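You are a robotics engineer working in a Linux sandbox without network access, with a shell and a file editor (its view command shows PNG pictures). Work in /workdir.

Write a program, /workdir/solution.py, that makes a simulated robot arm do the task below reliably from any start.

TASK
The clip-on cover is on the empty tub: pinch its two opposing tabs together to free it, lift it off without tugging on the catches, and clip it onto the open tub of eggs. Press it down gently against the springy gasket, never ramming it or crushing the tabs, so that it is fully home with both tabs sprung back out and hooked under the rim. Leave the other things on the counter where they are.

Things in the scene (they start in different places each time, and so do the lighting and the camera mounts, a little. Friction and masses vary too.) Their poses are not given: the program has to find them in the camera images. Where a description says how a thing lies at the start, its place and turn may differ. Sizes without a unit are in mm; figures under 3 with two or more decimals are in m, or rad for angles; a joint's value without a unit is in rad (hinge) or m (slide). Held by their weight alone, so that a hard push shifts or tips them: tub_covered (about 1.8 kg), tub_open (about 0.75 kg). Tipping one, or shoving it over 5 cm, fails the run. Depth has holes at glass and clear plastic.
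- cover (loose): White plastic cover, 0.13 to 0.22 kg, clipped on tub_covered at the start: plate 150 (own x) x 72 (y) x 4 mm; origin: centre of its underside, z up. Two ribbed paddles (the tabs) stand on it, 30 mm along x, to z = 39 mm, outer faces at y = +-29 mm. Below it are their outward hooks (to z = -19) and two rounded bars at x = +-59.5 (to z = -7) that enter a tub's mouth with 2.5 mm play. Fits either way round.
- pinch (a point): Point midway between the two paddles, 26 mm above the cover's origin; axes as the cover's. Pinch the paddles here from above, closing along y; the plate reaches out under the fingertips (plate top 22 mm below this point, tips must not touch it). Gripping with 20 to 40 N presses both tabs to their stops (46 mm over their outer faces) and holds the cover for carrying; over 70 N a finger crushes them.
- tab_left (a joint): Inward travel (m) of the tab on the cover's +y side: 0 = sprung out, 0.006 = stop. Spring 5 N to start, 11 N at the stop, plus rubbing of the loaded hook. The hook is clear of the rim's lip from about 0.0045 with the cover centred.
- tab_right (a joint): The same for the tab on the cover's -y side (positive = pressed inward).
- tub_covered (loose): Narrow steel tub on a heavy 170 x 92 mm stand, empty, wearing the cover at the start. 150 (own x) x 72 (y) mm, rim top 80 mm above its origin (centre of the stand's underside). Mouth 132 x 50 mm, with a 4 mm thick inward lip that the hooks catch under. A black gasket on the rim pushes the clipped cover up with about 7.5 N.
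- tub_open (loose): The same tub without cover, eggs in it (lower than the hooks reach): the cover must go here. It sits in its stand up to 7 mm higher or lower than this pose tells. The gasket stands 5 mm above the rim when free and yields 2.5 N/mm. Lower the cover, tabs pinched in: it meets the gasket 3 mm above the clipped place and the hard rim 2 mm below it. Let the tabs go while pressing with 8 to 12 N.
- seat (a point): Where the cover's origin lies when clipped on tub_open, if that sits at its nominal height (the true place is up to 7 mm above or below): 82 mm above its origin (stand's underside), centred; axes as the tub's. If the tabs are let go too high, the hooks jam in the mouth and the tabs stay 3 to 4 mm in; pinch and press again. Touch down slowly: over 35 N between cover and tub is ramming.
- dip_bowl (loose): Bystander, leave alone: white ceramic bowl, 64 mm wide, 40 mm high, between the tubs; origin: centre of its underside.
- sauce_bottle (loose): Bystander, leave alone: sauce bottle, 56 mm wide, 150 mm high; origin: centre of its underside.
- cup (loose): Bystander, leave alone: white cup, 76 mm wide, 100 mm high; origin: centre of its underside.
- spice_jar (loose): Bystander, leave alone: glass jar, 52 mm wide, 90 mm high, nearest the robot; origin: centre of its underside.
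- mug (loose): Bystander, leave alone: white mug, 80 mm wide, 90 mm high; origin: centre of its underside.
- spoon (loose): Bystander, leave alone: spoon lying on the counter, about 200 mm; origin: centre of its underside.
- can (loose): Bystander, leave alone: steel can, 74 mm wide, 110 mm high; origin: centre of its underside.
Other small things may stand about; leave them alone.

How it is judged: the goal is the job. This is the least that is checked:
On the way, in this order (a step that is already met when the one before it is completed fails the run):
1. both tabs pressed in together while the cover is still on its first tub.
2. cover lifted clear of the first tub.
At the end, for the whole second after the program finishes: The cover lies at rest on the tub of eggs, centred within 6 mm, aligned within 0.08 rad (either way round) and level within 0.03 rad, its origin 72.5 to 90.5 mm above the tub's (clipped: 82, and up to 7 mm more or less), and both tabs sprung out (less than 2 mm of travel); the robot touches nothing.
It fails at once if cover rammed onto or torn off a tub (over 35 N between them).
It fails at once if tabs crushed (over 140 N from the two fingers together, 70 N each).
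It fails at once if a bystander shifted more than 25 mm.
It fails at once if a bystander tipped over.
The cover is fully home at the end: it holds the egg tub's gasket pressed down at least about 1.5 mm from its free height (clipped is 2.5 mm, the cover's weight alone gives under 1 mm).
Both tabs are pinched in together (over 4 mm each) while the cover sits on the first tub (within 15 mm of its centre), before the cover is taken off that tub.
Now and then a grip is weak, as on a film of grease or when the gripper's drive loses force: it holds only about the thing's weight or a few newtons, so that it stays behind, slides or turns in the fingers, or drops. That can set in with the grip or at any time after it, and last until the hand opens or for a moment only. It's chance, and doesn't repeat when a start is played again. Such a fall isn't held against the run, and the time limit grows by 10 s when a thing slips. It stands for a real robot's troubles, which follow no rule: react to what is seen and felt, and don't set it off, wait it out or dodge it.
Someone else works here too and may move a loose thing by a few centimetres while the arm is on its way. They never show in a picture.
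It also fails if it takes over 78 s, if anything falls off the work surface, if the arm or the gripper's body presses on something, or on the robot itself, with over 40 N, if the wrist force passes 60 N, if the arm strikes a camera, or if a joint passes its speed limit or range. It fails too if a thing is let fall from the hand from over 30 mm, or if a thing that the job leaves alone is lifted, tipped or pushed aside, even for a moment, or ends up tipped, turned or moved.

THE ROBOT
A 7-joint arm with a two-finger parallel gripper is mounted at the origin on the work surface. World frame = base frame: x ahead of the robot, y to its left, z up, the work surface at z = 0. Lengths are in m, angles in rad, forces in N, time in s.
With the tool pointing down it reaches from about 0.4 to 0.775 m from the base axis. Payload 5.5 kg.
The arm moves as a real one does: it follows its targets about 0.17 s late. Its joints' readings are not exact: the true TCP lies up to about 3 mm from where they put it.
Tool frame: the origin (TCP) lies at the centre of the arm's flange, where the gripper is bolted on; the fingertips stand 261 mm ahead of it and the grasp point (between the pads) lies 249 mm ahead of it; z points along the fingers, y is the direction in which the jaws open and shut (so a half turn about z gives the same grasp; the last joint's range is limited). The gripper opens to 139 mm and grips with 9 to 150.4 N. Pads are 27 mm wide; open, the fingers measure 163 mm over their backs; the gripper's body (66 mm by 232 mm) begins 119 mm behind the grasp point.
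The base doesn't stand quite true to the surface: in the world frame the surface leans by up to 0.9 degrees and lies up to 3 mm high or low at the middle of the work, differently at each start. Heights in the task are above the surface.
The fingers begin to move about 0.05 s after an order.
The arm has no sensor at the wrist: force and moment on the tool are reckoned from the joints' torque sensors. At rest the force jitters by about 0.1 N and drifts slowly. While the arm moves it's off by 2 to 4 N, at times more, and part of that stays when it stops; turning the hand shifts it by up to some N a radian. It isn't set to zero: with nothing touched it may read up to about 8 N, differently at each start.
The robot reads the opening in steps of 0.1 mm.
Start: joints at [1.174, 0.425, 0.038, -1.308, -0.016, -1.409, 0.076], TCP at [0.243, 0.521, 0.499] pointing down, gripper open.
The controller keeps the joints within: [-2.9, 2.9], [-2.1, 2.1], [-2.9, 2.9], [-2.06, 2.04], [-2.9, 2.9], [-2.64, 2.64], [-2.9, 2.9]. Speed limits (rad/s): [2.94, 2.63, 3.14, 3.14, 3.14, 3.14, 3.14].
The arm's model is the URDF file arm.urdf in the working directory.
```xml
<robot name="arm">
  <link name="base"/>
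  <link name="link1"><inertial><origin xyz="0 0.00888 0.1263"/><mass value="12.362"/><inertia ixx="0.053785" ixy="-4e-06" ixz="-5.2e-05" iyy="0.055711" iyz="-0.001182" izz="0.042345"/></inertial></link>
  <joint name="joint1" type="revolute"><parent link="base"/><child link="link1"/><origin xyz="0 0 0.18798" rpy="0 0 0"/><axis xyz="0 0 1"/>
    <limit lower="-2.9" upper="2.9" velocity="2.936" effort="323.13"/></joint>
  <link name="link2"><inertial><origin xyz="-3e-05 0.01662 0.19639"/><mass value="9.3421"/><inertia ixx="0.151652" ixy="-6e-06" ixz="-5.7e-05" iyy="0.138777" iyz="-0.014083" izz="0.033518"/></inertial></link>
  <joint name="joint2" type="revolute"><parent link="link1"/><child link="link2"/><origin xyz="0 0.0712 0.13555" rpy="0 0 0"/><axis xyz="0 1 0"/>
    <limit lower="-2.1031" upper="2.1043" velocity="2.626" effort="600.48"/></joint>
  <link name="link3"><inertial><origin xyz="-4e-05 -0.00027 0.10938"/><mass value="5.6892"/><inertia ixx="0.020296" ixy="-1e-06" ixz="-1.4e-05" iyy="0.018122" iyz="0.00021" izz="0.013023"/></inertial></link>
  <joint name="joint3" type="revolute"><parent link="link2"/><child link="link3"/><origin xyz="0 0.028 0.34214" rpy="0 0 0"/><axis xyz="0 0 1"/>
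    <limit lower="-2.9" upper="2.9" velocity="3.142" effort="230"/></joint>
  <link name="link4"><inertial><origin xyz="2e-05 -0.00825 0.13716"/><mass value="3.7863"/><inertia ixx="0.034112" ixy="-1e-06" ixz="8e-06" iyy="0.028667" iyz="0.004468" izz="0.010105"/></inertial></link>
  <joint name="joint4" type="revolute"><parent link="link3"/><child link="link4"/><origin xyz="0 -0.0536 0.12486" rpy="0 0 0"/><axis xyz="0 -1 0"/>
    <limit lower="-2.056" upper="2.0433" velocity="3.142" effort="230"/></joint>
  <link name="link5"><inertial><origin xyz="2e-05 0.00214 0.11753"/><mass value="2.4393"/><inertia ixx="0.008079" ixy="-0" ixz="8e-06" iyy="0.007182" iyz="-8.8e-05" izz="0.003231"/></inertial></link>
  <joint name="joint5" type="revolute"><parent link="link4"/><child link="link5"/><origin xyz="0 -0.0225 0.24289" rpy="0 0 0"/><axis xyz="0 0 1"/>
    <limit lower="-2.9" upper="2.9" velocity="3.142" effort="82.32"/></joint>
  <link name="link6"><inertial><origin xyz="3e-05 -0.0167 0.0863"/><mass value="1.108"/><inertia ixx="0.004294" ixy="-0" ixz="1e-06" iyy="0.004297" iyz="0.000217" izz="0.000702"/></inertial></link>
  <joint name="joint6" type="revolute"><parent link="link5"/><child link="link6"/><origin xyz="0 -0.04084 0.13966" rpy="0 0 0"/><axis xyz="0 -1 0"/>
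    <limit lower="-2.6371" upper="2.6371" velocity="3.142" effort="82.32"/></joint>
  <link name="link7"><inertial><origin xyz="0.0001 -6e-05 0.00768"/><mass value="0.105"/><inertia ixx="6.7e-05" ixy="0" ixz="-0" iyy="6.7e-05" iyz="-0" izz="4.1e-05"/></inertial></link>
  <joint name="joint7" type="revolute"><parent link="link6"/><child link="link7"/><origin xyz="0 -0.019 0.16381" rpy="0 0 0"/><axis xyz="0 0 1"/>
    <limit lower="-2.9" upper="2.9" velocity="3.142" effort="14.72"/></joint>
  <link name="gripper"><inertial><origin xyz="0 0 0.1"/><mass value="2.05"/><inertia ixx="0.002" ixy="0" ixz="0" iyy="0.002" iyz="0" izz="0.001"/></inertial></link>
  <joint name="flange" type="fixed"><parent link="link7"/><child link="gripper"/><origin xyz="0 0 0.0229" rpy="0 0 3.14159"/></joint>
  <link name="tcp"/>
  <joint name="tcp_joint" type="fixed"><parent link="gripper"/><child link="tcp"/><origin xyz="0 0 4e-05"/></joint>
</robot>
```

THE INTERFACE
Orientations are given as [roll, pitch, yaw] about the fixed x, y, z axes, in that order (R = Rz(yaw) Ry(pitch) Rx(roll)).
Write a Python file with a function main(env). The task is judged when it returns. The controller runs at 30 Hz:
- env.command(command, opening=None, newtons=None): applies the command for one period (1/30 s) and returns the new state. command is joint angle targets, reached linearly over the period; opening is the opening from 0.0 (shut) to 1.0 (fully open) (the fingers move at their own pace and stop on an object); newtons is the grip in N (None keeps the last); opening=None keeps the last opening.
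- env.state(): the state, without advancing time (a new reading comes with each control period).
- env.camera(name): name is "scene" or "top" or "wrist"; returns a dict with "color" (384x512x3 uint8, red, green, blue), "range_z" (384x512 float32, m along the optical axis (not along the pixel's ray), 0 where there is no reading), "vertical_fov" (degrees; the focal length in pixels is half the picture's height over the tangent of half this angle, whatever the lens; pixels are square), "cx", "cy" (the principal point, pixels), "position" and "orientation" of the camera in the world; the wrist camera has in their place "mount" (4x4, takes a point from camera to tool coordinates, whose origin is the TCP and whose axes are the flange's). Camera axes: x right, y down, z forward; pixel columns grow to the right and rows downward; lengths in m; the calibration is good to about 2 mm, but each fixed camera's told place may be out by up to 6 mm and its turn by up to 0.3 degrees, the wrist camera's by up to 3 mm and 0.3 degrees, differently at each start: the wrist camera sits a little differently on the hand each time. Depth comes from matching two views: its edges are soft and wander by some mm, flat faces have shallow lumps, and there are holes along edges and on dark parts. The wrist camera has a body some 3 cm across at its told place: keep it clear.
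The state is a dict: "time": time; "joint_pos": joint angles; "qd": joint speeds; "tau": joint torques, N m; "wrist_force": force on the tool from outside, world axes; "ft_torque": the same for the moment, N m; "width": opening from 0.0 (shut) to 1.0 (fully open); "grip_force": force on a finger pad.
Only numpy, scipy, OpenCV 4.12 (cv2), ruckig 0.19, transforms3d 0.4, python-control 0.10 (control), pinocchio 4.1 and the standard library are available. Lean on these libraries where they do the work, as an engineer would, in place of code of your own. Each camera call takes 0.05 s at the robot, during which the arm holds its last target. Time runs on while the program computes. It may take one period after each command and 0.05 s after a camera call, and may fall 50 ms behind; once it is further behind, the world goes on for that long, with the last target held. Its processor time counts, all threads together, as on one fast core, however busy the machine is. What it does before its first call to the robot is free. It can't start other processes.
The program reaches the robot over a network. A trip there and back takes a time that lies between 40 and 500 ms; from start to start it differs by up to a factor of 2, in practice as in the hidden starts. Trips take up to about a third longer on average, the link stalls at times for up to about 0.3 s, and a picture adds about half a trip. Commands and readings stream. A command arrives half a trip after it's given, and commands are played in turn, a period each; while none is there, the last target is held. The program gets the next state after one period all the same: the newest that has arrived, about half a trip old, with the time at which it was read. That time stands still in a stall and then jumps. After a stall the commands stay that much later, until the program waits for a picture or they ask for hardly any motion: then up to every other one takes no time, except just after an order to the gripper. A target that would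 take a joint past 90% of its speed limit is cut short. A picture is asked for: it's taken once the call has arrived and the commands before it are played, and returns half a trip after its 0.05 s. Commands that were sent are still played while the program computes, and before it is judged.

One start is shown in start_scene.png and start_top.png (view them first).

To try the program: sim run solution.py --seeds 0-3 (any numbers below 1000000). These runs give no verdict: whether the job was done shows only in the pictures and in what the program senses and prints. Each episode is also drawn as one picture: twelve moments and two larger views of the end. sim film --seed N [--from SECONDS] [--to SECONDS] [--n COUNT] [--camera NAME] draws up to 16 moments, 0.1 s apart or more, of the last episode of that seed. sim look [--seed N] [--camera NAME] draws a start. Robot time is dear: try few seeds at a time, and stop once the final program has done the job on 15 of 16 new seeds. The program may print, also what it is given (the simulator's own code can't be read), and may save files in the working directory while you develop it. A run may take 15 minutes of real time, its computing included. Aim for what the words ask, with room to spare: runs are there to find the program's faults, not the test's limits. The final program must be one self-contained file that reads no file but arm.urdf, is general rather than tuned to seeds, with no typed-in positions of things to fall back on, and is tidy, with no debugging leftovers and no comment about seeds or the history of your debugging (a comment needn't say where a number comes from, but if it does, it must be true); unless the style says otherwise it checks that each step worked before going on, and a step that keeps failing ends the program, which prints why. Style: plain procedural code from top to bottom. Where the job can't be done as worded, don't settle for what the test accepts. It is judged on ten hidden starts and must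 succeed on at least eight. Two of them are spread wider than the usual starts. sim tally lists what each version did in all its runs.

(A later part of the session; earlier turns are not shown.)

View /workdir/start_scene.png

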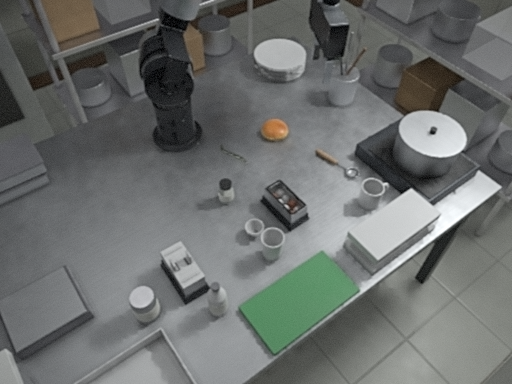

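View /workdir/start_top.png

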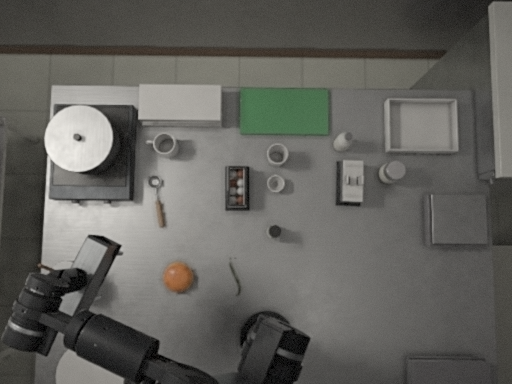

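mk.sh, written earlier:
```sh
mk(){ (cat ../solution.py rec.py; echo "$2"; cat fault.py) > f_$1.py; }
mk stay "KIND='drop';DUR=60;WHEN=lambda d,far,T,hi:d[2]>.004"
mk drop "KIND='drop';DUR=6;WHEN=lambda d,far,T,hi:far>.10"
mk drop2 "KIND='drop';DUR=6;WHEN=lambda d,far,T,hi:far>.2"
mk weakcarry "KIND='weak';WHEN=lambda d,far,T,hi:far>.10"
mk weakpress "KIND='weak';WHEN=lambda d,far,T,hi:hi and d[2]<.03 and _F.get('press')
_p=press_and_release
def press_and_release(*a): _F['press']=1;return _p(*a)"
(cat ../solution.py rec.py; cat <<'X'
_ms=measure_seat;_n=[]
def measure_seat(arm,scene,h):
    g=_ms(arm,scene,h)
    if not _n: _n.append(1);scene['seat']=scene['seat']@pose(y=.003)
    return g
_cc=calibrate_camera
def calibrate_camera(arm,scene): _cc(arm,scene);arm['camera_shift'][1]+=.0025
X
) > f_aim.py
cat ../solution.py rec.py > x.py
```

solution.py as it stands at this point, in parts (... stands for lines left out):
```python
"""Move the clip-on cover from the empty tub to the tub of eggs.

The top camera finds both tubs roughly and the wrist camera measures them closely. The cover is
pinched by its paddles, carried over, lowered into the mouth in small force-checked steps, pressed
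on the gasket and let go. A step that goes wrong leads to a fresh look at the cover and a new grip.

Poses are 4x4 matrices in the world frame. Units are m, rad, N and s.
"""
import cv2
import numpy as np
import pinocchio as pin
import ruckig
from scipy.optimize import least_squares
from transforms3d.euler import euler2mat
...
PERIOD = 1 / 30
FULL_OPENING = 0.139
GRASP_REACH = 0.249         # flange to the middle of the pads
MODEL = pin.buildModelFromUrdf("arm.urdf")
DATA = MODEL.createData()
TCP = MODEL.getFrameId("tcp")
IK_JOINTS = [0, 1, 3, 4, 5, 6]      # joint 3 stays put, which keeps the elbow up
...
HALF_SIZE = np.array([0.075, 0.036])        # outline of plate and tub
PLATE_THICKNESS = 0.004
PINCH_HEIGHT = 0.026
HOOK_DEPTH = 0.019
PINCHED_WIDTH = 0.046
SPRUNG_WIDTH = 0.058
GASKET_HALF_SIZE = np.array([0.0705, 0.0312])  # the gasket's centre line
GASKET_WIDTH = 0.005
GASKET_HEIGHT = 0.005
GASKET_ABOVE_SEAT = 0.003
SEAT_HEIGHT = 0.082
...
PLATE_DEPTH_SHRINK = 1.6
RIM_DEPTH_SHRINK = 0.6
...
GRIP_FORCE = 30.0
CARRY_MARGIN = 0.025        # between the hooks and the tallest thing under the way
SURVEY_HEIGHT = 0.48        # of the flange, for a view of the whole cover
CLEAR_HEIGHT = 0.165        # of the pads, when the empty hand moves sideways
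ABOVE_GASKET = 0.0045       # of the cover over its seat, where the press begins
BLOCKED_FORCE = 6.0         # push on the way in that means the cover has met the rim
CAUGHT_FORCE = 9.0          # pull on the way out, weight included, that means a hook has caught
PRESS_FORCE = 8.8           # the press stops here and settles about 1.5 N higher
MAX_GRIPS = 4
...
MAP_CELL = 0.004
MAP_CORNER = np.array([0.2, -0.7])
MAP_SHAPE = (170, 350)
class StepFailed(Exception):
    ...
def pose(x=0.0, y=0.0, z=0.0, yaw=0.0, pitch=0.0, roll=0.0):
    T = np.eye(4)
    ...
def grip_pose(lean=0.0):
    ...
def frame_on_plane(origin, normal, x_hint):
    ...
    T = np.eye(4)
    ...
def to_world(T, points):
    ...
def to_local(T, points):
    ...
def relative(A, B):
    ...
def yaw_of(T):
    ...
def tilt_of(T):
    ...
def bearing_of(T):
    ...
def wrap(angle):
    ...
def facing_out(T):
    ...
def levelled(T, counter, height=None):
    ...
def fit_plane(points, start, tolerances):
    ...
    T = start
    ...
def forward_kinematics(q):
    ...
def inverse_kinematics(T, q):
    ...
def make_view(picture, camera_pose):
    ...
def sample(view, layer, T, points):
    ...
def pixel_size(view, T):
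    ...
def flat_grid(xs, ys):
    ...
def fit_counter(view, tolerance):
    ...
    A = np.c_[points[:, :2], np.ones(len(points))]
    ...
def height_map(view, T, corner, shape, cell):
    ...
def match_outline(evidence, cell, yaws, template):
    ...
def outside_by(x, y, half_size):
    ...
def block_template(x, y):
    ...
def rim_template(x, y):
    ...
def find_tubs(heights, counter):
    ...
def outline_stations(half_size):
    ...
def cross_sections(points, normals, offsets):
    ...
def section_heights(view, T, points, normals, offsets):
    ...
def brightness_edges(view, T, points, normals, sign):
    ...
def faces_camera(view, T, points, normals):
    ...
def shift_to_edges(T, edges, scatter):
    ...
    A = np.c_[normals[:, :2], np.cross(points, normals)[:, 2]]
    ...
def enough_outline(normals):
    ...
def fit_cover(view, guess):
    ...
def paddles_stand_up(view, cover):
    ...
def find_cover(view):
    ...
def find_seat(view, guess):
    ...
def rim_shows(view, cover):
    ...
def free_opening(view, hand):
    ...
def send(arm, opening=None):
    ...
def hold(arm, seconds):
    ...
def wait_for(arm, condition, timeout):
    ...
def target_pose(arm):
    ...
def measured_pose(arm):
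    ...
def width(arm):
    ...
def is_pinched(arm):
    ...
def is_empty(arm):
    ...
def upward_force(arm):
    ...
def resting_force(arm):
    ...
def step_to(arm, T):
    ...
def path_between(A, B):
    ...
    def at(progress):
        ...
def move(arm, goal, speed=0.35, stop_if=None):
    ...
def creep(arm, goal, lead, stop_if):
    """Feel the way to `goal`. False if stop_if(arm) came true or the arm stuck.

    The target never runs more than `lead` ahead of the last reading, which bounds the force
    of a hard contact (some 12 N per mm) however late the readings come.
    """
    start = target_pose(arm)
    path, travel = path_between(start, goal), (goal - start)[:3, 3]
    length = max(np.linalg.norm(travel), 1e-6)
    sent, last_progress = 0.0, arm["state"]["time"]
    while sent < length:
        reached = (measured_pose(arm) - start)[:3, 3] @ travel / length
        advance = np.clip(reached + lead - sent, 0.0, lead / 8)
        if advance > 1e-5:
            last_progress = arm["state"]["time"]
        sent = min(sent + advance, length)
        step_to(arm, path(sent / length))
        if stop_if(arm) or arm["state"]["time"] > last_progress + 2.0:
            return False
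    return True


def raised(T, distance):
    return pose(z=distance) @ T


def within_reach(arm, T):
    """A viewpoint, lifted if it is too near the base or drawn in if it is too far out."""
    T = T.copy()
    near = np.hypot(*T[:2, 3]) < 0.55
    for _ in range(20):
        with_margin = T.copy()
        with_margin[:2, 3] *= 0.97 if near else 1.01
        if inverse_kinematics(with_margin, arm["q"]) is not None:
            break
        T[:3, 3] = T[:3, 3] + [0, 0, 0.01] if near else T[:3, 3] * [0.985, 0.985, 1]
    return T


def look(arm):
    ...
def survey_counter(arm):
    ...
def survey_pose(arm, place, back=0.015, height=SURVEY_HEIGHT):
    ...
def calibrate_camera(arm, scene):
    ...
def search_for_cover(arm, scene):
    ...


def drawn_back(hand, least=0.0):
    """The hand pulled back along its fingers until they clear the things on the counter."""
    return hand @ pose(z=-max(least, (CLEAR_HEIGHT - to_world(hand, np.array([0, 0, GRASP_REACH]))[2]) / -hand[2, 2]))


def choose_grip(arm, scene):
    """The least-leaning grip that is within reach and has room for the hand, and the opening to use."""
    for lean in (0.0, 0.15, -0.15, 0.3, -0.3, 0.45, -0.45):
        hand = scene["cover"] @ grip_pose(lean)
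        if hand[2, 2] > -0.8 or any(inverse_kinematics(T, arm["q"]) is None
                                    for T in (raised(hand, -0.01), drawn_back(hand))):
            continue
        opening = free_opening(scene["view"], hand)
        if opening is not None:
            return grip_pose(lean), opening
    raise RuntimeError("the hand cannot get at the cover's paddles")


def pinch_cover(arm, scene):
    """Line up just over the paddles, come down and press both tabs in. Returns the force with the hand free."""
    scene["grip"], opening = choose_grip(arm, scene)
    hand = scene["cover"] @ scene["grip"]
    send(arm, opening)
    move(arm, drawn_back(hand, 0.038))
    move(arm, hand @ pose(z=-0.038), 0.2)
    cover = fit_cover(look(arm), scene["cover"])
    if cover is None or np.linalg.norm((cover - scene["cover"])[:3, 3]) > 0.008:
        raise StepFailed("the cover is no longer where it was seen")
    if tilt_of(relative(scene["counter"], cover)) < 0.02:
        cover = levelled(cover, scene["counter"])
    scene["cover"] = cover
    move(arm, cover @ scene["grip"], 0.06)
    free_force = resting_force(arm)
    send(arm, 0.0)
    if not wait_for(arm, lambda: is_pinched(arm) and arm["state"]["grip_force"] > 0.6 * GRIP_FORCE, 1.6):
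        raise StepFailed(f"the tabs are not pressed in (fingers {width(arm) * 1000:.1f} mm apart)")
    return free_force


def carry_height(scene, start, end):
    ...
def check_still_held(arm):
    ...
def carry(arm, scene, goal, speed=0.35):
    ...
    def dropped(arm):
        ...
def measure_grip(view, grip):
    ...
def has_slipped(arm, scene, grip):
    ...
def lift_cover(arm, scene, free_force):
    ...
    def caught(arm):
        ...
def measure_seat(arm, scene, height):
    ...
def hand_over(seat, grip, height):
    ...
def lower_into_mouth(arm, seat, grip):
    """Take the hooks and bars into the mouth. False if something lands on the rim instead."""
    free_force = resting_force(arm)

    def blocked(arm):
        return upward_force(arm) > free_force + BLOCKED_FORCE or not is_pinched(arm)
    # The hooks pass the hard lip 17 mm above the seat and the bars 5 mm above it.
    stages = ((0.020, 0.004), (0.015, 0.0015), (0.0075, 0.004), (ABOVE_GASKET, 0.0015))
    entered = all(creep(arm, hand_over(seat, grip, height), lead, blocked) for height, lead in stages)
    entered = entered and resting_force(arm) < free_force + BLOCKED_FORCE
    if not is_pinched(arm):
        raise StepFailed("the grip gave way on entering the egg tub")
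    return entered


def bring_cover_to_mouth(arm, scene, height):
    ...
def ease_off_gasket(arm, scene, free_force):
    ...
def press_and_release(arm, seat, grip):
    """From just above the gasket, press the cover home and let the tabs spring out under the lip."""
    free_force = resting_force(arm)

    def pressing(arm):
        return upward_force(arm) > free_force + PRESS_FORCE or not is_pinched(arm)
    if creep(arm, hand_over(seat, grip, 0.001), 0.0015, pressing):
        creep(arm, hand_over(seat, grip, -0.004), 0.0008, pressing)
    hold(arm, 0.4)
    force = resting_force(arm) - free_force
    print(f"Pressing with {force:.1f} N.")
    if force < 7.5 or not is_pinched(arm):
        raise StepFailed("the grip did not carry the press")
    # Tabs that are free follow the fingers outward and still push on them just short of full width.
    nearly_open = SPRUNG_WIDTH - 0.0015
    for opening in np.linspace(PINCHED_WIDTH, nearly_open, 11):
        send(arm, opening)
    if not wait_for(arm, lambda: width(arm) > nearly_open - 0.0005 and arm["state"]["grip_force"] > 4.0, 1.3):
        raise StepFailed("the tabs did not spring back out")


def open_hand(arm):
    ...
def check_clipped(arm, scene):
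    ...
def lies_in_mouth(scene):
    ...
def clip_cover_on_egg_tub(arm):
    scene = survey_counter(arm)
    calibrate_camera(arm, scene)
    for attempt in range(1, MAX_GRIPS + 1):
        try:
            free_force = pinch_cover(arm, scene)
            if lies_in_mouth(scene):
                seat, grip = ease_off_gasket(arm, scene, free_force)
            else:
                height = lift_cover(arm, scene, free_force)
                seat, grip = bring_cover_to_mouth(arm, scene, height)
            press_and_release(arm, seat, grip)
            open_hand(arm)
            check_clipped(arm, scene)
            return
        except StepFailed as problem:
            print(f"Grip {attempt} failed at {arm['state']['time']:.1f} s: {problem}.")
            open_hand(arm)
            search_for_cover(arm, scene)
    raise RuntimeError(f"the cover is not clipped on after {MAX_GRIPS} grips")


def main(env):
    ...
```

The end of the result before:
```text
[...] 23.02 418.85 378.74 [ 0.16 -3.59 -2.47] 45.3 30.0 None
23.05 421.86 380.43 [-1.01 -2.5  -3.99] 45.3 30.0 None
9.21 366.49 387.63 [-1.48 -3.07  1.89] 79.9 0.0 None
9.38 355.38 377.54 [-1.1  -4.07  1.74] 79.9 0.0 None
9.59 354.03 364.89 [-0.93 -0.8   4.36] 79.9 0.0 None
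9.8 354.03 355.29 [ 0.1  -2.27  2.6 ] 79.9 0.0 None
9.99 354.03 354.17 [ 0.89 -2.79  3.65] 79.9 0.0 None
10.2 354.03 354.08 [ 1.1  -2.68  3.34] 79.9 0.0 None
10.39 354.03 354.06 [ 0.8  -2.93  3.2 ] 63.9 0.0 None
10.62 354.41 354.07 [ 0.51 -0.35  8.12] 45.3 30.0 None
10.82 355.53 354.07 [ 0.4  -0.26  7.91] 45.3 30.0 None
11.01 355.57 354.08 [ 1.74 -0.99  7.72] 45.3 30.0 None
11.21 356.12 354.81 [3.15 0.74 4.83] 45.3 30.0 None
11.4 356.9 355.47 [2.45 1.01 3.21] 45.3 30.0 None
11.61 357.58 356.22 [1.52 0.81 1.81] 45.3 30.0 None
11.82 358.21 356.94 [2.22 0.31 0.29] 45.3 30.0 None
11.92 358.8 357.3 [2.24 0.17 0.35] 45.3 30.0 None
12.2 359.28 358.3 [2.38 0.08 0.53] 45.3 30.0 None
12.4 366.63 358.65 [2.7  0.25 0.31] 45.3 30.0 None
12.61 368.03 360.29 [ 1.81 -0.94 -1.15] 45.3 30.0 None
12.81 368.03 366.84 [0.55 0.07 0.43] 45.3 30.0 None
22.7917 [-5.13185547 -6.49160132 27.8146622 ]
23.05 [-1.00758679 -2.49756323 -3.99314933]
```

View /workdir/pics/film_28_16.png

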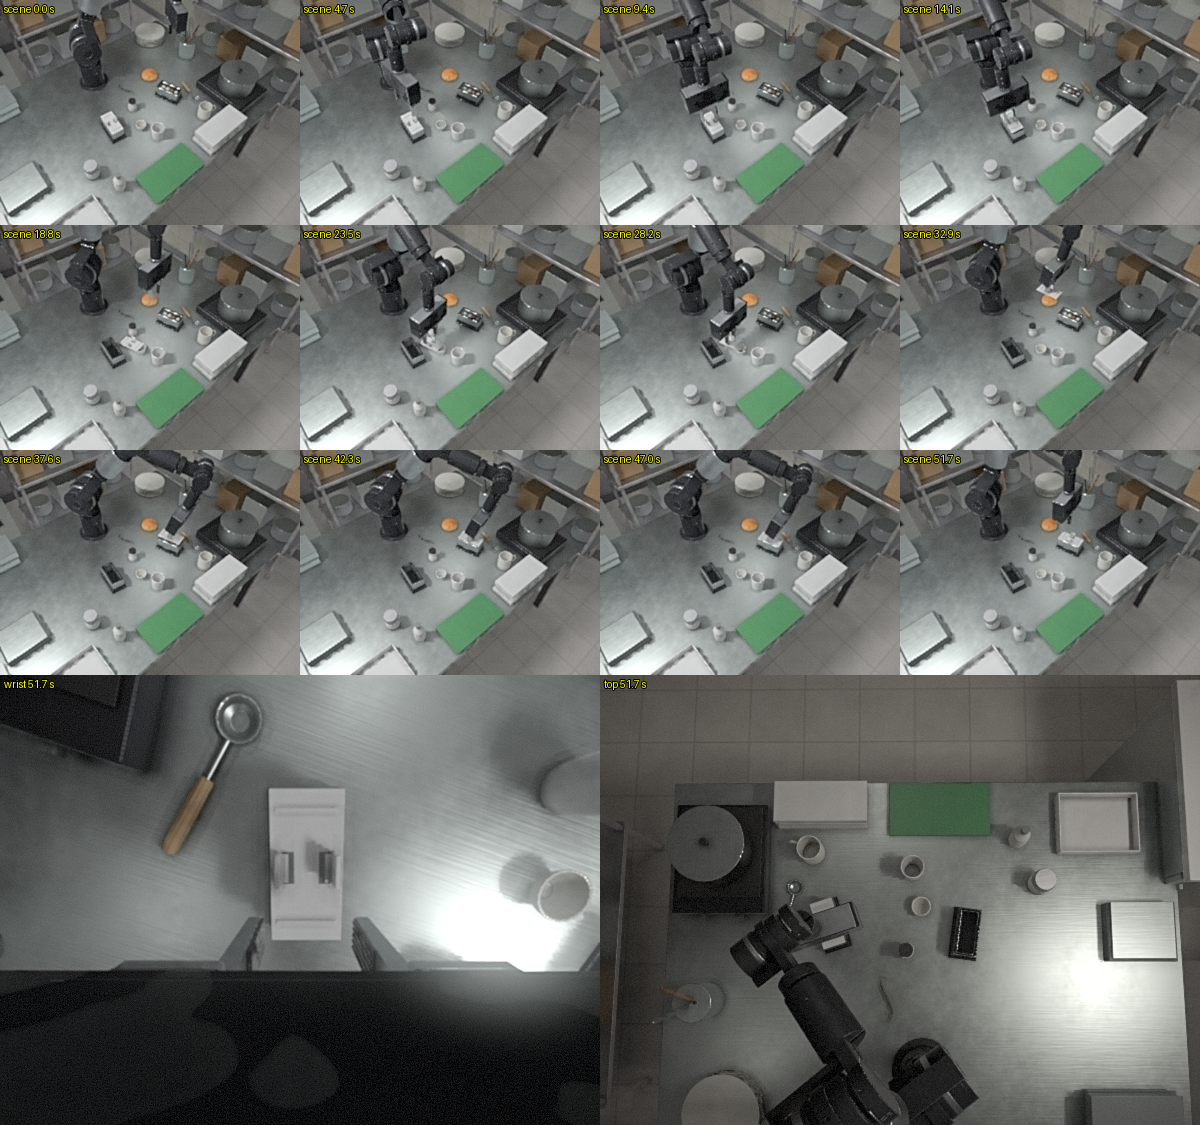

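```bash
cd /workdir; python3 - <<'E'
s=open('solution.py').read()
def rep(a,b,n=1):
    global s
    assert s.count(a)>=1,a
    s=s.replace(a,b)
def between(a,b,new):
    global s
    i=s.index(a);j=s.index(b,i);s=s[:i]+new+s[j:]
rep("((0.020, 0.004), (0.015, 0.0015), (0.0075, 0.004), (ABOVE_GASKET, 0.0015))","((0.020, 0.004), (0.0135, 0.0012), (0.007, 0.004), (ABOVE_GASKET, 0.0012))")
rep("grip, 0.001), 0.0015, pressing","grip, 0.001), 0.0012, pressing")
rep("some 12 N per mm","12 to 15 N per mm")
between("def choose_grip","def pinch_cover",'''def reachable(arm, poses):
    return all(inverse_kinematics(T, arm["q"]) is not None for T in poses)


def choose_grip(arm, scene):
    """Grip and opening that have room and are within reach, if possible at the egg tub too, leaning least."""
    seats = [scene["seat"] @ pose(x=x, z=-0.01) for x in (-0.025, 0.025)]
    grips = [grip_pose(lean) for lean in (0.0, 0.15, -0.15, 0.3, -0.3, 0.45, -0.45)]
    for grip in sorted(grips, key=lambda grip: not reachable(arm, [seat @ grip for seat in seats])):
        hand = scene["cover"] @ grip
        if hand[2, 2] < -0.8 and reachable(arm, [raised(hand, -0.01), drawn_back(hand)]):
            opening = free_opening(scene["view"], hand)
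            if opening is not None:
                return grip, opening
    raise RuntimeError("the hand cannot get at the cover's paddles")


''')
rep("if inverse_kinematics(with_margin, arm[\"q\"]) is not None:","if reachable(arm, [with_margin]):")
r=s[s.index("def reachable"):s.index("def choose_grip")];s=s.replace(r,"");rep("def within_reach",r+"def within_reach")
rep('''    for attempt in range(1, MAX_GRIPS + 1):
        try:
            free_force = pinch_cover(arm, scene)
            if lies_in_mouth(scene):
''','''    press_in_place = False
    for attempt in range(1, MAX_GRIPS + 1):
        try:
            free_force = pinch_cover(arm, scene)
            press_in_place = lies_in_mouth(scene) and not press_in_place    # never twice running
            if press_in_place:
''')
rep("Poses are 4x4 matrices in the world frame. Units are m, rad, N and s.","""Poses are 4x4 matrices in the world frame. Units are m, rad, N and s. Two dicts are passed along:
`arm` (joint target, latest state, wrist camera correction) and `scene` (the best knowledge of the
counter, the cover, its seat on the egg tub and the grip).""")
open('solution.py','w').write(s)
E
cat solution.py; python3 -m pyflakes solution.py; awk 'length>120' solution.py
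```

```bash
cd /workdir/dev; bash mk.sh; (cat ../solution.py rec.py; echo '
_r=reachable
def choose_grip(arm,scene): return grip_pose(.15),.08') > f_lean.py; cd ..; sim run dev/f_aim.py --seeds 22; sim run dev/f_lean.py --seeds 23; sim run dev/f_drop2.py --seeds 24-25; sim run dev/f_drop.py --seeds 26
```

```text
"""Move the clip-on cover from the empty tub to the tub of eggs.

The top camera finds both tubs roughly and the wrist camera measures them closely. The cover is
pinched by its paddles, carried over, lowered into the mouth in small force-checked steps, pressed
on the gasket and let go. A step that goes wrong leads to a fresh look at the cover and a new grip.

Poses are 4x4 matrices in the world frame. Units are m, rad, N and s. Two dicts are passed along:
`arm` (joint target, latest state, wrist camera correction) and `scene` (the best knowledge of the
counter, the cover, its seat on the egg tub and the grip).
"""
import cv2
import numpy as np
import pinocchio as pin
import ruckig
from scipy.optimize import least_squares
from transforms3d.euler import euler2mat

# Robot
PERIOD = 1 / 30
FULL_OPENING = 0.139
GRASP_REACH = 0.249         # flange to the middle of the pads
MODEL = pin.buildModelFromUrdf("arm.urdf")
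DATA = MODEL.createData()
TCP = MODEL.getFrameId("tcp")
IK_JOINTS = [0, 1, 3, 4, 5, 6]      # joint 3 stays put, which keeps the elbow up

# Cover and tub
HALF_SIZE = np.array([0.075, 0.036])        # outline of plate and tub
PLATE_THICKNESS = 0.004
PINCH_HEIGHT = 0.026
HOOK_DEPTH = 0.019
PINCHED_WIDTH = 0.046
SPRUNG_WIDTH = 0.058
GASKET_HALF_SIZE = np.array([0.0705, 0.0312])  # the gasket's centre line
GASKET_WIDTH = 0.005
GASKET_HEIGHT = 0.005
GASKET_ABOVE_SEAT = 0.003
SEAT_HEIGHT = 0.082

# Soft depth edges make the plate and the rim look this many pixels smaller on every side
PLATE_DEPTH_SHRINK = 1.6
RIM_DEPTH_SHRINK = 0.6

# Handling
GRIP_FORCE = 30.0
CARRY_MARGIN = 0.025        # between the hooks and the tallest thing under the way
SURVEY_HEIGHT = 0.48        # of the flange, for a view of the whole cover
CLEAR_HEIGHT = 0.165        # of the pads, when the empty hand moves sideways
ABOVE_GASKET = 0.0045       # of the cover over its seat, where the press begins
BLOCKED_FORCE = 6.0         # push on the way in that means the cover has met the rim
CAUGHT_FORCE = 9.0          # pull on the way out, weight included, that means a hook has caught
PRESS_FORCE = 8.8           # the press stops here and settles about 1.5 N higher
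MAX_GRIPS = 4

# Height map of the counter
MAP_CELL = 0.004
MAP_CORNER = np.array([0.2, -0.7])
MAP_SHAPE = (170, 350)


class StepFailed(Exception):
    """A step did not work, but the hand may open and try again."""


# ---------------------------------------------------------------- geometry

def pose(x=0.0, y=0.0, z=0.0, yaw=0.0, pitch=0.0, roll=0.0):
    T = np.eye(4)
    T[:3, :3] = euler2mat(roll, pitch, yaw)
    T[:3, 3] = x, y, z
    return T


def grip_pose(lean=0.0):
    """The hand as seen from the pinched cover, leaning about the line along which the fingers close."""
    return pose(z=PINCH_HEIGHT, pitch=lean) @ pose(z=GRASP_REACH, roll=np.pi)


def frame_on_plane(origin, normal, x_hint):
    """Pose with z along the normal and x as near to x_hint as that allows."""
    y = np.cross(normal, x_hint)
    y /= np.linalg.norm(y)
    T = np.eye(4)
    T[:3] = np.column_stack([np.cross(y, normal), y, normal, origin])
    return T


def to_world(T, points):
    return points @ T[:3, :3].T + T[:3, 3]


def to_local(T, points):
    return (points - T[:3, 3]) @ T[:3, :3]


def relative(A, B):
    """Pose B as seen from pose A."""
    return np.linalg.inv(A) @ B


def yaw_of(T):
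    return np.arctan2(T[1, 0], T[0, 0])


def tilt_of(T):
    return np.arccos(np.clip(T[2, 2], -1, 1))


def bearing_of(T):
    return np.arctan2(T[1, 3], T[0, 3])


def wrap(angle):
    return (angle + np.pi) % (2 * np.pi) - np.pi


def facing_out(T):
    """Cover and tubs are the same either way round: take the way whose x points away from the base."""
    return T if T[:2, 0] @ T[:2, 3] >= 0 else T @ pose(yaw=np.pi)


def levelled(T, counter, height=None):
    """T made parallel to the counter and, if a height above the counter is given, moved there."""
    place = to_local(counter, T[:3, 3])
    if height is not None:
        place[2] = height
    return frame_on_plane(to_world(counter, place), counter[:3, 2], T[:3, 0])


def fit_plane(points, start, tolerances):
    """Refit the xy plane of `start` to the points near it, with a shrinking tolerance."""
    T = start
    for tolerance in tolerances:
        near = points[np.abs(to_local(T, points)[:, 2]) < tolerance]
        if len(near) < 100:
            return None
        middle = near.mean(axis=0)
        normal = np.linalg.eigh(np.cov(near.T))[1][:, 0]
        normal *= np.sign(normal[2])
        T = frame_on_plane(T[:3, 3] + normal * ((middle - T[:3, 3]) @ normal), normal, T[:3, 0])
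    return T


def forward_kinematics(q):
    pin.framesForwardKinematics(MODEL, DATA, q)
    return DATA.oMf[TCP].homogeneous.copy()


def inverse_kinematics(T, q):
    """Joint angles near q that put the hand at T, or None if it is out of reach."""
    q = q.copy()
    for _ in range(50):
        now = forward_kinematics(q)
        error = np.r_[T[:3, 3] - now[:3, 3], pin.log3(T[:3, :3] @ now[:3, :3].T)]
        if np.abs(error).max() < 1e-6:
            inside = (q > MODEL.lowerPositionLimit + 0.015) & (q < MODEL.upperPositionLimit - 0.015)
            return q if inside.all() else None
        J = pin.computeFrameJacobian(MODEL, DATA, q, TCP, pin.LOCAL_WORLD_ALIGNED)[:, IK_JOINTS]
        step = J.T @ np.linalg.solve(J @ J.T + 1e-6 * np.eye(6), error)
        q[IK_JOINTS] += step * min(1.0, 0.3 / np.abs(step).max())
    return None


# ---------------------------------------------------------------- vision

def make_view(picture, camera_pose):
    """A picture with its world point for every pixel (NaN where there is no depth)."""
    depth = np.where(picture["range_z"] > 0, picture["range_z"], np.nan)
    focal = depth.shape[0] / 2 / np.tan(np.radians(picture["vertical_fov"]) / 2)
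    centre = np.array([picture["cx"], picture["cy"]])
    v, u = np.indices(depth.shape)
    points = np.dstack([(u - centre[0]) / focal * depth, (v - centre[1]) / focal * depth, depth])
    return {"pose": camera_pose, "focal": focal, "centre": centre,
            "points": to_world(camera_pose, points).astype(np.float32),
            "grey": cv2.cvtColor(picture["color"], cv2.COLOR_RGB2GRAY).astype(np.float32)}


def sample(view, layer, T, points):
    """The view's "points" or "grey" at the pixels where a 2D array of points of frame T appears."""
    seen = to_world(relative(view["pose"], T), points)
    pixels = (seen[..., :2] / seen[..., 2:] * view["focal"] + view["centre"]).astype(np.float32)
    mode = cv2.INTER_CUBIC if layer == "grey" else cv2.INTER_NEAREST
    return cv2.remap(view[layer], pixels, None, mode, borderValue=(np.nan,) * 3)


def pixel_size(view, T):
    return relative(view["pose"], T)[2, 3] / view["focal"]


def flat_grid(xs, ys):
    x, y = np.meshgrid(xs, ys, indexing="ij")
    return np.dstack([x, y, np.zeros_like(x)])


def fit_counter(view, tolerance):
    """Frame on the counter: the plane near z = 0 that holds the most points (RANSAC)."""
    points = view["points"][::5, ::5].reshape(-1, 3).astype(float)
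    points = points[np.abs(points[:, 2]) < 0.04]
    A = np.c_[points[:, :2], np.ones(len(points))]
    triples = np.random.default_rng(0).integers(len(points), size=(150, 3))
    planes = (np.linalg.pinv(A[triples]) @ points[triples, 2:])[..., 0]
    a, b, c = planes[(np.abs(A @ planes.T - points[:, 2:]) < tolerance).sum(axis=0).argmax()]
    start = frame_on_plane([0, 0, c], np.array([-a, -b, 1]) / np.linalg.norm([a, b, 1]), [1, 0, 0])
    return fit_plane(points, start, (tolerance,) * 3)


def height_map(view, T, corner, shape, cell):
    """Greatest height over frame T in each cell of a grid (NaN where nothing was seen)."""
    points = to_local(T, view["points"].reshape(-1, 3))
    index = (points[:, :2] - corner) / cell + 0.5
    inside = ((index >= 0) & (index < shape)).all(axis=1)
    heights = np.full(shape, np.nan, np.float32)
    np.fmax.at(heights, tuple(index[inside].astype(int).T), points[inside, 2].astype(np.float32))
    return heights


def match_outline(evidence, cell, yaws, template):
    """Best score and its yaw, for each cell, of template(|x|, |y|) laid over the evidence."""
    reach = int(0.115 / cell)
    a, b = np.mgrid[-reach:reach + 1, -reach:reach + 1] * cell
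    scores = []
    for yaw in yaws:
        kernel = template(np.abs(a * np.cos(yaw) + b * np.sin(yaw)), np.abs(b * np.cos(yaw) - a * np.sin(yaw)))
        scores.append(cv2.filter2D(evidence, -1, kernel.astype(np.float32), borderType=cv2.BORDER_CONSTANT))
    return np.max(scores, axis=0), yaws[np.argmax(scores, axis=0)]


def outside_by(x, y, half_size):
    return np.maximum(x - half_size[0], y - half_size[1])


def block_template(x, y):
    distance = outside_by(x, y, HALF_SIZE)
    body, border = distance < 0, (distance > 0.008) & (distance < 0.024)
    return (body / body.sum() - border / border.sum()) / 2


def rim_template(x, y):
    distance = np.abs(outside_by(x, y, GASKET_HALF_SIZE))
    rim, border = distance < 0.004, (distance > 0.008) & (distance < 0.016)
    return (rim / rim.sum() - border / border.sum()) / 2


def find_tubs(heights, counter):
    """Rough poses of the clipped cover and of its seat on the egg tub, or None."""
    evidence = np.nan_to_num(np.clip((heights - 0.03) / 0.01, -1, 1))
    score, yaw = match_outline(evidence, MAP_CELL, np.radians(np.arange(-90, 90, 5)), block_template)
    covered, open_tubs = [], []
    for _ in range(6):
        i, j = np.unravel_index(score.argmax(), score.shape)
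        tub = facing_out(counter @ pose(*(MAP_CORNER + MAP_CELL * np.array([i, j])), SEAT_HEIGHT, yaw[i, j]))
        middle = np.nanmedian(heights[max(i - 5, 0):i + 6, max(j - 5, 0):j + 6])
        if score[i, j] > 0.55 and 0.35 < np.hypot(*tub[:2, 3]) < 0.82 and middle < 0.104:
            (covered if middle > 0.073 else open_tubs).append(tub)
        cv2.circle(score, (int(j), int(i)), 22, -1, -1)
    return (covered[0], open_tubs[0]) if covered and open_tubs else None


def outline_stations(half_size):
    """Points along the straight parts of a rectangle, and their outward normals."""
    points, normals = [], []
    for across, along in ((0, 1), (1, 0)):
        for sign in (1, -1):
            for place in np.arange(0.008 - half_size[along], half_size[along] - 0.0079, 0.002):
                normal = sign * np.eye(3)[across]
                points.append(normal * half_size[across] + np.eye(3)[along] * place)
                normals.append(normal)
    return np.array(points), np.array(normals)


def cross_sections(points, normals, offsets):
    return points[:, None] + normals[:, None] * offsets[:, None]


def section_heights(view, T, points, normals, offsets):
    return to_local(T, sample(view, "points", T, cross_sections(points, normals, offsets)))[..., 2]


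def brightness_edges(view, T, points, normals, sign):
    """Offset and strength of the steepest rise (sign 1) or fall (-1) in brightness near each point."""
    offsets = np.linspace(-0.0024, 0.0024, 25)
    grey = sample(view, "grey", T, cross_sections(points, normals, offsets))
    slope = sign * cv2.Sobel(cv2.GaussianBlur(np.nan_to_num(grey), (5, 3), 0), -1, 1, 0, ksize=1) / 0.4
    peak = slope.argmax(axis=1)
    crest = np.maximum(slope - 0.7 * slope.max(axis=1, keepdims=True), 0) + 1e-9
    found = (peak > 2) & (peak < len(offsets) - 3) & np.isfinite(grey).all(axis=1)
    return crest @ offsets / crest.sum(axis=1), np.clip(slope.max(axis=1) / 10 - 0.4, 0, 1.5) * found


def faces_camera(view, T, points, normals):
    return ((to_local(T, view["pose"][:3, 3]) - points) * normals).sum(axis=1) > 0


def shift_to_edges(T, edges, scatter):
    """Shift and turn T in its plane to explain edges, a list of (points, normals, offsets, weights)."""
    points, normals, offsets, weights = (np.concatenate(part) for part in zip(*edges))
    A = np.c_[normals[:, :2], np.cross(points, normals)[:, 2]]
    fit = least_squares(lambda p: weights * (A @ p - offsets) / scatter, np.zeros(3),
                        loss="soft_l1", x_scale=[1e-3, 1e-3, 1e-2])
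    return T @ pose(fit.x[0], fit.x[1], yaw=fit.x[2])


def enough_outline(normals):
    """True if an end and both long sides are among the stations."""
    return min((normals[:, 0] != 0).sum(), (normals[:, 1] > 0).sum(), (normals[:, 1] < 0).sum()) >= 8


def fit_cover(view, guess):
    """Pose of the cover from a guess good to about a centimetre, or None if it is not there."""
    top = guess @ pose(z=PLATE_THICKNESS)
    grid = flat_grid(np.arange(-0.068, 0.0681, 0.001), np.arange(-0.029, 0.0291, 0.001))
    x, y = np.abs(grid[..., 0]), np.abs(grid[..., 1])
    bare_plate = ((x > 0.024) | (y < 0.008)) & (np.abs(x - 0.054) > 0.006)
    points, normals = outline_stations(HALF_SIZE)
    offsets = np.arange(-0.016, 0.0161, 0.0005)
    for tolerances in ((0.025, 0.008, 0.003), (0.003, 0.0015), (0.0015,)):
        top = fit_plane(sample(view, "points", top, grid)[bare_plate].astype(float), top, tolerances)
        if top is None:
            return None
        heights = section_heights(view, top, points, normals, offsets)
        last_on = np.where(np.abs(heights) < 0.003, offsets, -1).max(axis=1)
        first_off = np.where((heights < -0.003) & (offsets > last_on[:, None]), offsets, 1).min(axis=1)
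        hidden = ((heights > 0.005) & (np.abs(offsets - last_on[:, None]) < 0.005)).any(axis=1)
        seen = (first_off - last_on < 0.006) & ~hidden
        if not enough_outline(normals[seen]):
            return None
        edge = (last_on + first_off)[seen] / 2 + PLATE_DEPTH_SHRINK * pixel_size(view, top)
        depth_edges = (points[seen], normals[seen], edge, np.full(seen.sum(), 0.25))
        before, top = top, shift_to_edges(top, [depth_edges], 0.0003)
    if np.median(np.abs(edge)) > 0.0025:
        return None
    points, normals = points[seen], normals[seen]
    points[faces_camera(view, top, points, normals), 2] = -PLATE_THICKNESS / 2
    colour_edges = (points, normals, *brightness_edges(view, before, points, normals, -1))
    return shift_to_edges(before, [depth_edges, colour_edges], 0.0003) @ pose(z=-PLATE_THICKNESS)


def paddles_stand_up(view, cover):
    """True if something as tall as the paddles stands on the plate; the hooks are far shorter."""
    points = to_local(cover, view["points"].reshape(-1, 3))
    x, y, z = np.abs(points[:, 0]), np.abs(points[:, 1]), points[:, 2]
    return ((x < 0.018) & (y > 0.015) & (y < 0.034) & (z > 0.029) & (z < 0.045)).sum() > 10


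def find_cover(view):
    """Search the whole picture for a smooth patch of the plate's size, however it lies."""
    points = to_local(view["counter"], view["points"]).astype(np.float32)
    known = np.isfinite(points[..., 2])
    heights = cv2.medianBlur(np.where(known, points[..., 2], -1).astype(np.float32), 5)
    step = cv2.morphologyEx(heights, cv2.MORPH_GRADIENT, np.ones((3, 3)))
    smooth = (step < 0.004) & (heights > 0.005) & (heights < 0.16)
    count, labels, stats, _ = cv2.connectedComponentsWithStats(smooth.astype(np.uint8), connectivity=4)
< truncated lines 353-581 >
...--------------------------------------------------------- steps of the job

def survey_counter(arm):
    """First picture of the scene: the counter, its height map and both tubs, from a fixed camera."""
    for name in ("top", "top", "scene"):
        picture = arm["env"].camera(name)
        camera = pose(*picture["position"])
        camera[:3, :3] = euler2mat(*picture["orientation"])
        view = make_view(picture, camera)
        counter = fit_counter(view, 0.008)
        heights = height_map(view, counter, MAP_CORNER, MAP_SHAPE, MAP_CELL)
        tubs = find_tubs(heights, counter)
        if tubs is not None:
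            return {"counter": counter, "heights": heights, "cover": tubs[0], "seat": tubs[1], "seat_seen": False}
    raise RuntimeError("the fixed cameras do not show both tubs")


def survey_pose(arm, place, back=0.015, height=SURVEY_HEIGHT):
    """Hand pointing down over `place`, set back so that the camera sees all of a cover there."""
    return within_reach(arm, pose(*place[:2, 3], height, yaw_of(place)) @ pose(x=-back, roll=np.pi))


def calibrate_camera(arm, scene):
    """See the cover at two turns of the last joint: their mismatch tells where the camera really sits."""
    for _ in range(3):
        above = survey_pose(arm, scene["cover"])
        turn = np.copysign(1.4, wrap(yaw_of(above) - bearing_of(above)))
        hands, covers = [], []
        for hand in (above @ pose(yaw=turn), above):
            move(arm, hand)
            view = look(arm)
            hands.append(view["hand"])
            covers.append(find_cover(view))
        if covers[0] is None or covers[1] is None:
            search_for_cover(arm, scene)
            continue
        scene.update(cover=covers[1], view=view, counter=view["counter"])
        shift = np.linalg.solve((hands[0] - hands[1])[:2, :2], (covers[1] - covers[0])[:2, 3])
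        if np.linalg.norm(shift) < 0.006 and abs(np.sin(yaw_of(relative(*covers)))) < 0.02:
            arm["camera_shift"] += shift
            scene["cover"][:2, 3] += hands[1][:2, :2] @ shift
            return
    raise RuntimeError("two views of the cover keep disagreeing")


def search_for_cover(arm, scene):
    """Find the cover with the empty hand, looking first where it was last known."""
    last = scene["cover"]
    outward = pose(*last[:3, 3], bearing_of(last))
    viewpoints = [(last, 0.04, SURVEY_HEIGHT), (outward, 0.14, 0.55), (outward, -0.04, 0.55),
                  (outward @ pose(y=0.15), 0.05, 0.55), (outward @ pose(y=-0.15), 0.05, 0.55)]
    for place, back, height in viewpoints:
        move(arm, survey_pose(arm, place, back, height))
        send(arm, FULL_OPENING)
        view = look(arm)
        cover = find_cover(view)
        if cover is not None:
            scene.update(cover=cover, view=view)
            return
    raise RuntimeError("the cover is nowhere to be seen with its paddles up")


def drawn_back(hand, least=0.0):
    """The hand pulled back along its fingers until they clear the things on the counter."""
    return hand @ pose(z=-max(least, (CLEAR_HEIGHT - to_world(hand, np.array([0, 0, GRASP_REACH]))[2]) / -hand[2, 2]))


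def choose_grip(arm, scene):
    """Grip and opening that have room and are within reach, if possible at the egg tub too, leaning least."""
    seats = [scene["seat"] @ pose(x=x, z=-0.01) for x in (-0.025, 0.025)]
    grips = [grip_pose(lean) for lean in (0.0, 0.15, -0.15, 0.3, -0.3, 0.45, -0.45)]
    for grip in sorted(grips, key=lambda grip: not reachable(arm, [seat @ grip for seat in seats])):
        hand = scene["cover"] @ grip
        if hand[2, 2] < -0.8 and reachable(arm, [raised(hand, -0.01), drawn_back(hand)]):
            opening = free_opening(scene["view"], hand)
            if opening is not None:
                return grip, opening
    raise RuntimeError("the hand cannot get at the cover's paddles")


def pinch_cover(arm, scene):
    """Line up just over the paddles, come down and press both tabs in. Returns the force with the hand free."""
    scene["grip"], opening = choose_grip(arm, scene)
    hand = scene["cover"] @ scene["grip"]
    send(arm, opening)
    move(arm, drawn_back(hand, 0.038))
    move(arm, hand @ pose(z=-0.038), 0.2)
    cover = fit_cover(look(arm), scene["cover"])
    if cover is None or np.linalg.norm((cover - scene["cover"])[:3, 3]) > 0.008:
        raise StepFailed("the cover is no longer where it was seen")
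    if tilt_of(relative(scene["counter"], cover)) < 0.02:
        cover = levelled(cover, scene["counter"])
    scene["cover"] = cover
    move(arm, cover @ scene["grip"], 0.06)
    free_force = resting_force(arm)
    send(arm, 0.0)
    if not wait_for(arm, lambda: is_pinched(arm) and arm["state"]["grip_force"] > 0.6 * GRIP_FORCE, 1.6):
        raise StepFailed(f"the tabs are not pressed in (fingers {width(arm) * 1000:.1f} mm apart)")
    return free_force


def carry_height(scene, start, end):
    """Height above the counter at which the cover's hooks clear all that stands between two poses."""
    way = np.zeros(MAP_SHAPE, np.uint8)
    path = path_between(start, end)
    for progress in np.linspace(0, 1, 20):
        i, j = (path(progress)[:2, 3] - MAP_CORNER) / MAP_CELL
        cv2.circle(way, (int(j), int(i)), int(0.11 / MAP_CELL), 1, -1)
    heights = cv2.medianBlur(np.nan_to_num(scene["heights"]), 3)
    return np.clip(heights[way > 0].max(), 0.105, 0.16) + CARRY_MARGIN + HOOK_DEPTH


def check_still_held(arm):
    if is_empty(arm):
        raise StepFailed("the cover slipped out of the fingers")


def carry(arm, scene, goal, speed=0.35):
    """Move with the cover in hand, noting where it was last felt."""
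    def dropped(arm):
        if not is_empty(arm):
            scene["cover"] = measured_pose(arm) @ np.linalg.inv(scene["grip"])
        return is_empty(arm)
    move(arm, goal, speed, dropped)
    check_still_held(arm)


def measure_grip(view, grip):
    """The hand as seen from the held cover, which may have slid or swung away from `grip`, or None."""
    for swing in (0.0, 0.3, -0.3):
        cover = fit_cover(view, view["hand"] @ relative(grip, grip_pose(swing)) @ np.linalg.inv(grip_pose()))
        if cover is not None:
            return relative(cover, view["hand"])
    return None


def has_slipped(arm, scene, grip):
    change = scene["grip"] @ np.linalg.inv(grip)
    return not is_pinched(arm) or abs(change[2, 3]) > 0.003 or tilt_of(change) > 0.08


def lift_cover(arm, scene, free_force):
    """Ease the hooks past the lip, see that the grip holds, and raise the cover to the height returned."""
    start, gripped = scene["cover"], target_pose(arm)

    def caught(arm):
        return upward_force(arm) < free_force - CAUGHT_FORCE or not is_pinched(arm)
    if not creep(arm, raised(gripped, 0.005), 0.0015, caught):
        move(arm, gripped, 0.05)
        grip = measure_grip(look(arm), scene["grip"])
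        if grip is not None and is_pinched(arm):    # a pinched cover is centred, so any offset is the camera's
            arm["camera_shift"][1] -= np.linalg.inv(grip)[1, 3]
        raise StepFailed("a hook caught or the grip gave way on lifting")
    carry(arm, scene, raised(gripped, 0.014), 0.05)
    grip = measure_grip(look(arm), scene["grip"])
    check_still_held(arm)
    if grip is None or has_slipped(arm, scene, grip):
        creep(arm, raised(gripped, 0.003), 0.002, lambda arm: upward_force(arm) > free_force + 3)
        raise StepFailed("the cover slides in the fingers")
    height = carry_height(scene, start, scene["seat"] @ pose(x=-0.1))
    droop = HALF_SIZE[0] * np.sin(tilt_of(start))
    rise = height + droop - to_local(scene["counter"], start[:3, 3])[2]
    carry(arm, scene, within_reach(arm, raised(gripped, max(rise, 0.025))))
    return height


def measure_seat(arm, scene, height):
    """Look past the held cover at the egg tub until two views agree. Returns the grip as it was seen."""
    back, earlier = 0.1, None
    for _ in range(6):
        viewpoint = levelled(scene["seat"] @ pose(x=-back), scene["counter"], height) @ scene["grip"]
        carry(arm, scene, within_reach(arm, viewpoint))
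        view = look(arm)
        check_still_held(arm)
        seat, grip = find_seat(view, scene["seat"]), measure_grip(view, scene["grip"])
        if seat is None:
            back, height, earlier = 0.15, height + 0.04, None
            continue
        scene.update(seat=seat, seat_seen=True)
        if grip is None:
            continue
        if has_slipped(arm, scene, grip):
            return grip
        if earlier is not None:
            mismatch = (earlier @ np.linalg.inv(grip) - seat)[:3, 3]
            if np.linalg.norm(mismatch) < 0.002:
                scene["seat"][:2, 3] += mismatch[:2] / 2
                return grip
        back, earlier = 0.075, seat @ grip
    raise RuntimeError("the egg tub and the held cover cannot be measured")


def hand_over(seat, grip, height):
    """Hand pose that holds the cover at a height above its seat."""
    return seat @ pose(z=height) @ grip


def lower_into_mouth(arm, seat, grip):
    """Take the hooks and bars into the mouth. False if something lands on the rim instead."""
    free_force = resting_force(arm)

    def blocked(arm):
        return upward_force(arm) > free_force + BLOCKED_FORCE or not is_pinched(arm)
    # The hooks pass the hard lip 17 mm above the seat and the bars 5 mm above it.
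    stages = ((0.020, 0.004), (0.0135, 0.0012), (0.007, 0.004), (ABOVE_GASKET, 0.0012))
    entered = all(creep(arm, hand_over(seat, grip, height), lead, blocked) for height, lead in stages)
    entered = entered and resting_force(arm) < free_force + BLOCKED_FORCE
    if not is_pinched(arm):
        raise StepFailed("the grip gave way on entering the egg tub")
    return entered


def bring_cover_to_mouth(arm, scene, height):
    """Carry the cover to the egg tub and lower it in, measuring afresh if it does not enter."""
    tried, nudges = None, [0.0012, -0.0012]
    for _ in range(4):
        grip = measure_seat(arm, scene, height)
        aim = scene["seat"]
        if tried is not None and np.linalg.norm((aim - tried)[:2, 3]) < 0.001 and nudges:
            aim = aim @ pose(y=nudges.pop(0))
        tried = scene["seat"]
        over = hand_over(aim, grip, height - SEAT_HEIGHT)
        carry(arm, scene, over)
        carry(arm, scene, hand_over(aim, grip, 0.026), 0.12)
        scene["cover"] = aim
        if has_slipped(arm, scene, grip):       # the hooks are just over the rim: a safe place to let go
            resting_force(arm)
            raise StepFailed("the grip weakened on the way")
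        if lower_into_mouth(arm, aim, grip):
            return aim, grip
        print("The cover met the rim; lifting it to look again.")
        carry(arm, scene, over, 0.12)
    raise RuntimeError("the cover will not enter the egg tub's mouth")


def ease_off_gasket(arm, scene, free_force):
    """Bring a cover that was pinched in the egg tub's mouth to just above the gasket."""
    aim = levelled(scene["cover"], scene["seat"], 0.0)
    if not creep(arm, hand_over(aim, scene["grip"], ABOVE_GASKET), 0.0015,
                 lambda arm: abs(upward_force(arm) - free_force) > CAUGHT_FORCE + 3):
        raise StepFailed("the cover sticks in the egg tub's mouth")
    return aim, scene["grip"]


def press_and_release(arm, seat, grip):
    """From just above the gasket, press the cover home and let the tabs spring out under the lip."""
    free_force = resting_force(arm)

    def pressing(arm):
        return upward_force(arm) > free_force + PRESS_FORCE or not is_pinched(arm)
    if creep(arm, hand_over(seat, grip, 0.001), 0.0012, pressing):
        creep(arm, hand_over(seat, grip, -0.004), 0.0008, pressing)
    hold(arm, 0.4)
    force = resting_force(arm) - free_force
    print(f"Pressing with {force:.1f} N.")
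    if force < 7.5 or not is_pinched(arm):
        raise StepFailed("the grip did not carry the press")
    # Tabs that are free follow the fingers outward and still push on them just short of full width.
    nearly_open = SPRUNG_WIDTH - 0.0015
    for opening in np.linspace(PINCHED_WIDTH, nearly_open, 11):
        send(arm, opening)
    if not wait_for(arm, lambda: width(arm) > nearly_open - 0.0005 and arm["state"]["grip_force"] > 4.0, 1.3):
        raise StepFailed("the tabs did not spring back out")


def open_hand(arm):
    """Let go and draw the fingers back clear of the paddles."""
    send(arm, SPRUNG_WIDTH + 0.009)
    if not wait_for(arm, lambda: width(arm) > SPRUNG_WIDTH + 0.007, 2.0):
        raise RuntimeError("the gripper does not open")
    move(arm, drawn_back(target_pose(arm), 0.04), 0.15)


def check_clipped(arm, scene):
    """Look that the cover lies centred, level and down on its seat."""
    move(arm, within_reach(arm, scene["seat"] @ pose(x=-0.04, z=0.07) @ grip_pose()))
    view = look(arm)
    cover = fit_cover(view, scene["seat"])
    if cover is None:
        raise StepFailed("the cover is not on the egg tub")
    if rim_shows(view, cover):
        scene["seat_seen"] = False
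        raise StepFailed("the cover lies off centre")
    offset = relative(scene["seat"], cover)
    print(f"Cover from its seat: {np.round(offset[:3, 3] * 1000, 1)} mm, tilt {tilt_of(offset):.3f} rad.")
    if offset[2, 3] > 0.0014 or tilt_of(offset) > 0.02:
        raise StepFailed("the cover is not fully home")


def lies_in_mouth(scene):
    offset = relative(scene["seat"], scene["cover"])
    return (scene["seat_seen"] and np.abs(offset[:2, 3]).max() < 0.003 and offset[2, 3] < 0.007
            and abs(np.sin(yaw_of(offset))) < 0.04 and tilt_of(offset) < 0.06)


def clip_cover_on_egg_tub(arm):
    scene = survey_counter(arm)
    calibrate_camera(arm, scene)
    press_in_place = False
    for attempt in range(1, MAX_GRIPS + 1):
        try:
            free_force = pinch_cover(arm, scene)
            press_in_place = lies_in_mouth(scene) and not press_in_place    # never twice running
            if press_in_place:
                seat, grip = ease_off_gasket(arm, scene, free_force)
            else:
                height = lift_cover(arm, scene, free_force)
                seat, grip = bring_cover_to_mouth(arm, scene, height)
            press_and_release(arm, seat, grip)
            open_hand(arm)
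            check_clipped(arm, scene)
            return
        except StepFailed as problem:
            print(f"Grip {attempt} failed at {arm['state']['time']:.1f} s: {problem}.")
            open_hand(arm)
            search_for_cover(arm, scene)
    raise RuntimeError(f"the cover is not clipped on after {MAX_GRIPS} grips")


def main(env):
    state = env.state()
    arm = {"env": env, "state": state, "q": np.array(state["joint_pos"]), "camera_shift": np.zeros(2)}
    try:
        clip_cover_on_egg_tub(arm)
        print("The cover is clipped on the egg tub.")
    except RuntimeError as problem:
        print(f"Stopped: {problem}.")
```

```text
seed 22: ran (47.58 s, 0.21 s of it while the program computed)
  peaks (forces smoothed over 0.04 s; joint_speed as a share of its limit): {'wrist_N': 18.94, 'joint_speed': 0.5}
  printed:
    The cover met the rim; lifting it to look again.
    Pressing with 10.5 N.
    Cover from its seat: [-0.5  0.1 -0. ] mm, tilt 0.001 rad.
    The cover is clipped on the egg tub.
    tag 55769
seed 22 drawn, picture: /workdir/pics/film_32_22.png
1 run
seed 23: ran (39.61 s, 0.12 s of it while the program computed)
  peaks (forces smoothed over 0.04 s; joint_speed as a share of its limit): {'wrist_N': 7.47, 'joint_speed': 0.49}; upsets: ['tub_open was moved 27 mm at 16.0 s']
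  printed:
    Pressing with 10.0 N.
    Cover from its seat: [-0.8 -0.  -0.3] mm, tilt 0.002 rad.
    The cover is clipped on the egg tub.
    tag 47913
seed 23 drawn, picture: /workdir/pics/film_33_23.png
1 run
seed 24: ran (45.82 s, 0.23 s of it while the program computed)
  peaks (forces smoothed over 0.04 s; joint_speed as a share of its limit): {'wrist_N': 6.41, 'joint_speed': 0.5}; upsets: ['tub_open was moved 35 mm at 2.1 s']
  printed:
    FAULT drop 15.2667 [0.4294127  0.09928025 0.42458071]
    Grip 1 failed at 15.9 s: the cover slipped out of the fingers.
    Pressing with 10.1 N.
    Cover from its seat: [-0.5  0.  -0. ] mm, tilt 0.002 rad.
    The cover is clipped on the egg tub.
    tag 28549
seed 25: ran (46.6 s, 0.25 s of it while the program computed)
  peaks (forces smoothed over 0.04 s; joint_speed as a share of its limit): {'wrist_N': 10.62, 'joint_speed': 0.49}
  printed:
    FAULT drop 14.225 [ 0.55495141 -0.11225434  0.42738096]
    Grip 1 failed at 15.4 s: the cover slipped out of the fingers.
    Pressing with 10.2 N.
    Cover from its seat: [-0.3  0.7 -0.1] mm, tilt 0.002 rad.
    The cover is clipped on the egg tub.
    tag 65936
seed 24 drawn, picture: /workdir/pics/film_35_24.png
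seed 25 drawn, picture: /workdir/pics/film_35_25.png
2 run
seed 26: ran (19.69 s, 0.09 s of it while the program computed)
  peaks (forces smoothed over 0.04 s; joint_speed as a share of its limit): {'wrist_N': 5.41, 'joint_speed': 0.5}
  printed:
    FAULT drop 13.6833 [0.49114584 0.12753206 0.42249442]
    Grip 1 failed at 14.8 s: the cover slipped out of the fingers.
    Stopped: the hand cannot get at the cover's paddles.
    tag 79211
seed 26 drawn, picture: /workdir/pics/film_36_26.png
1 run
```

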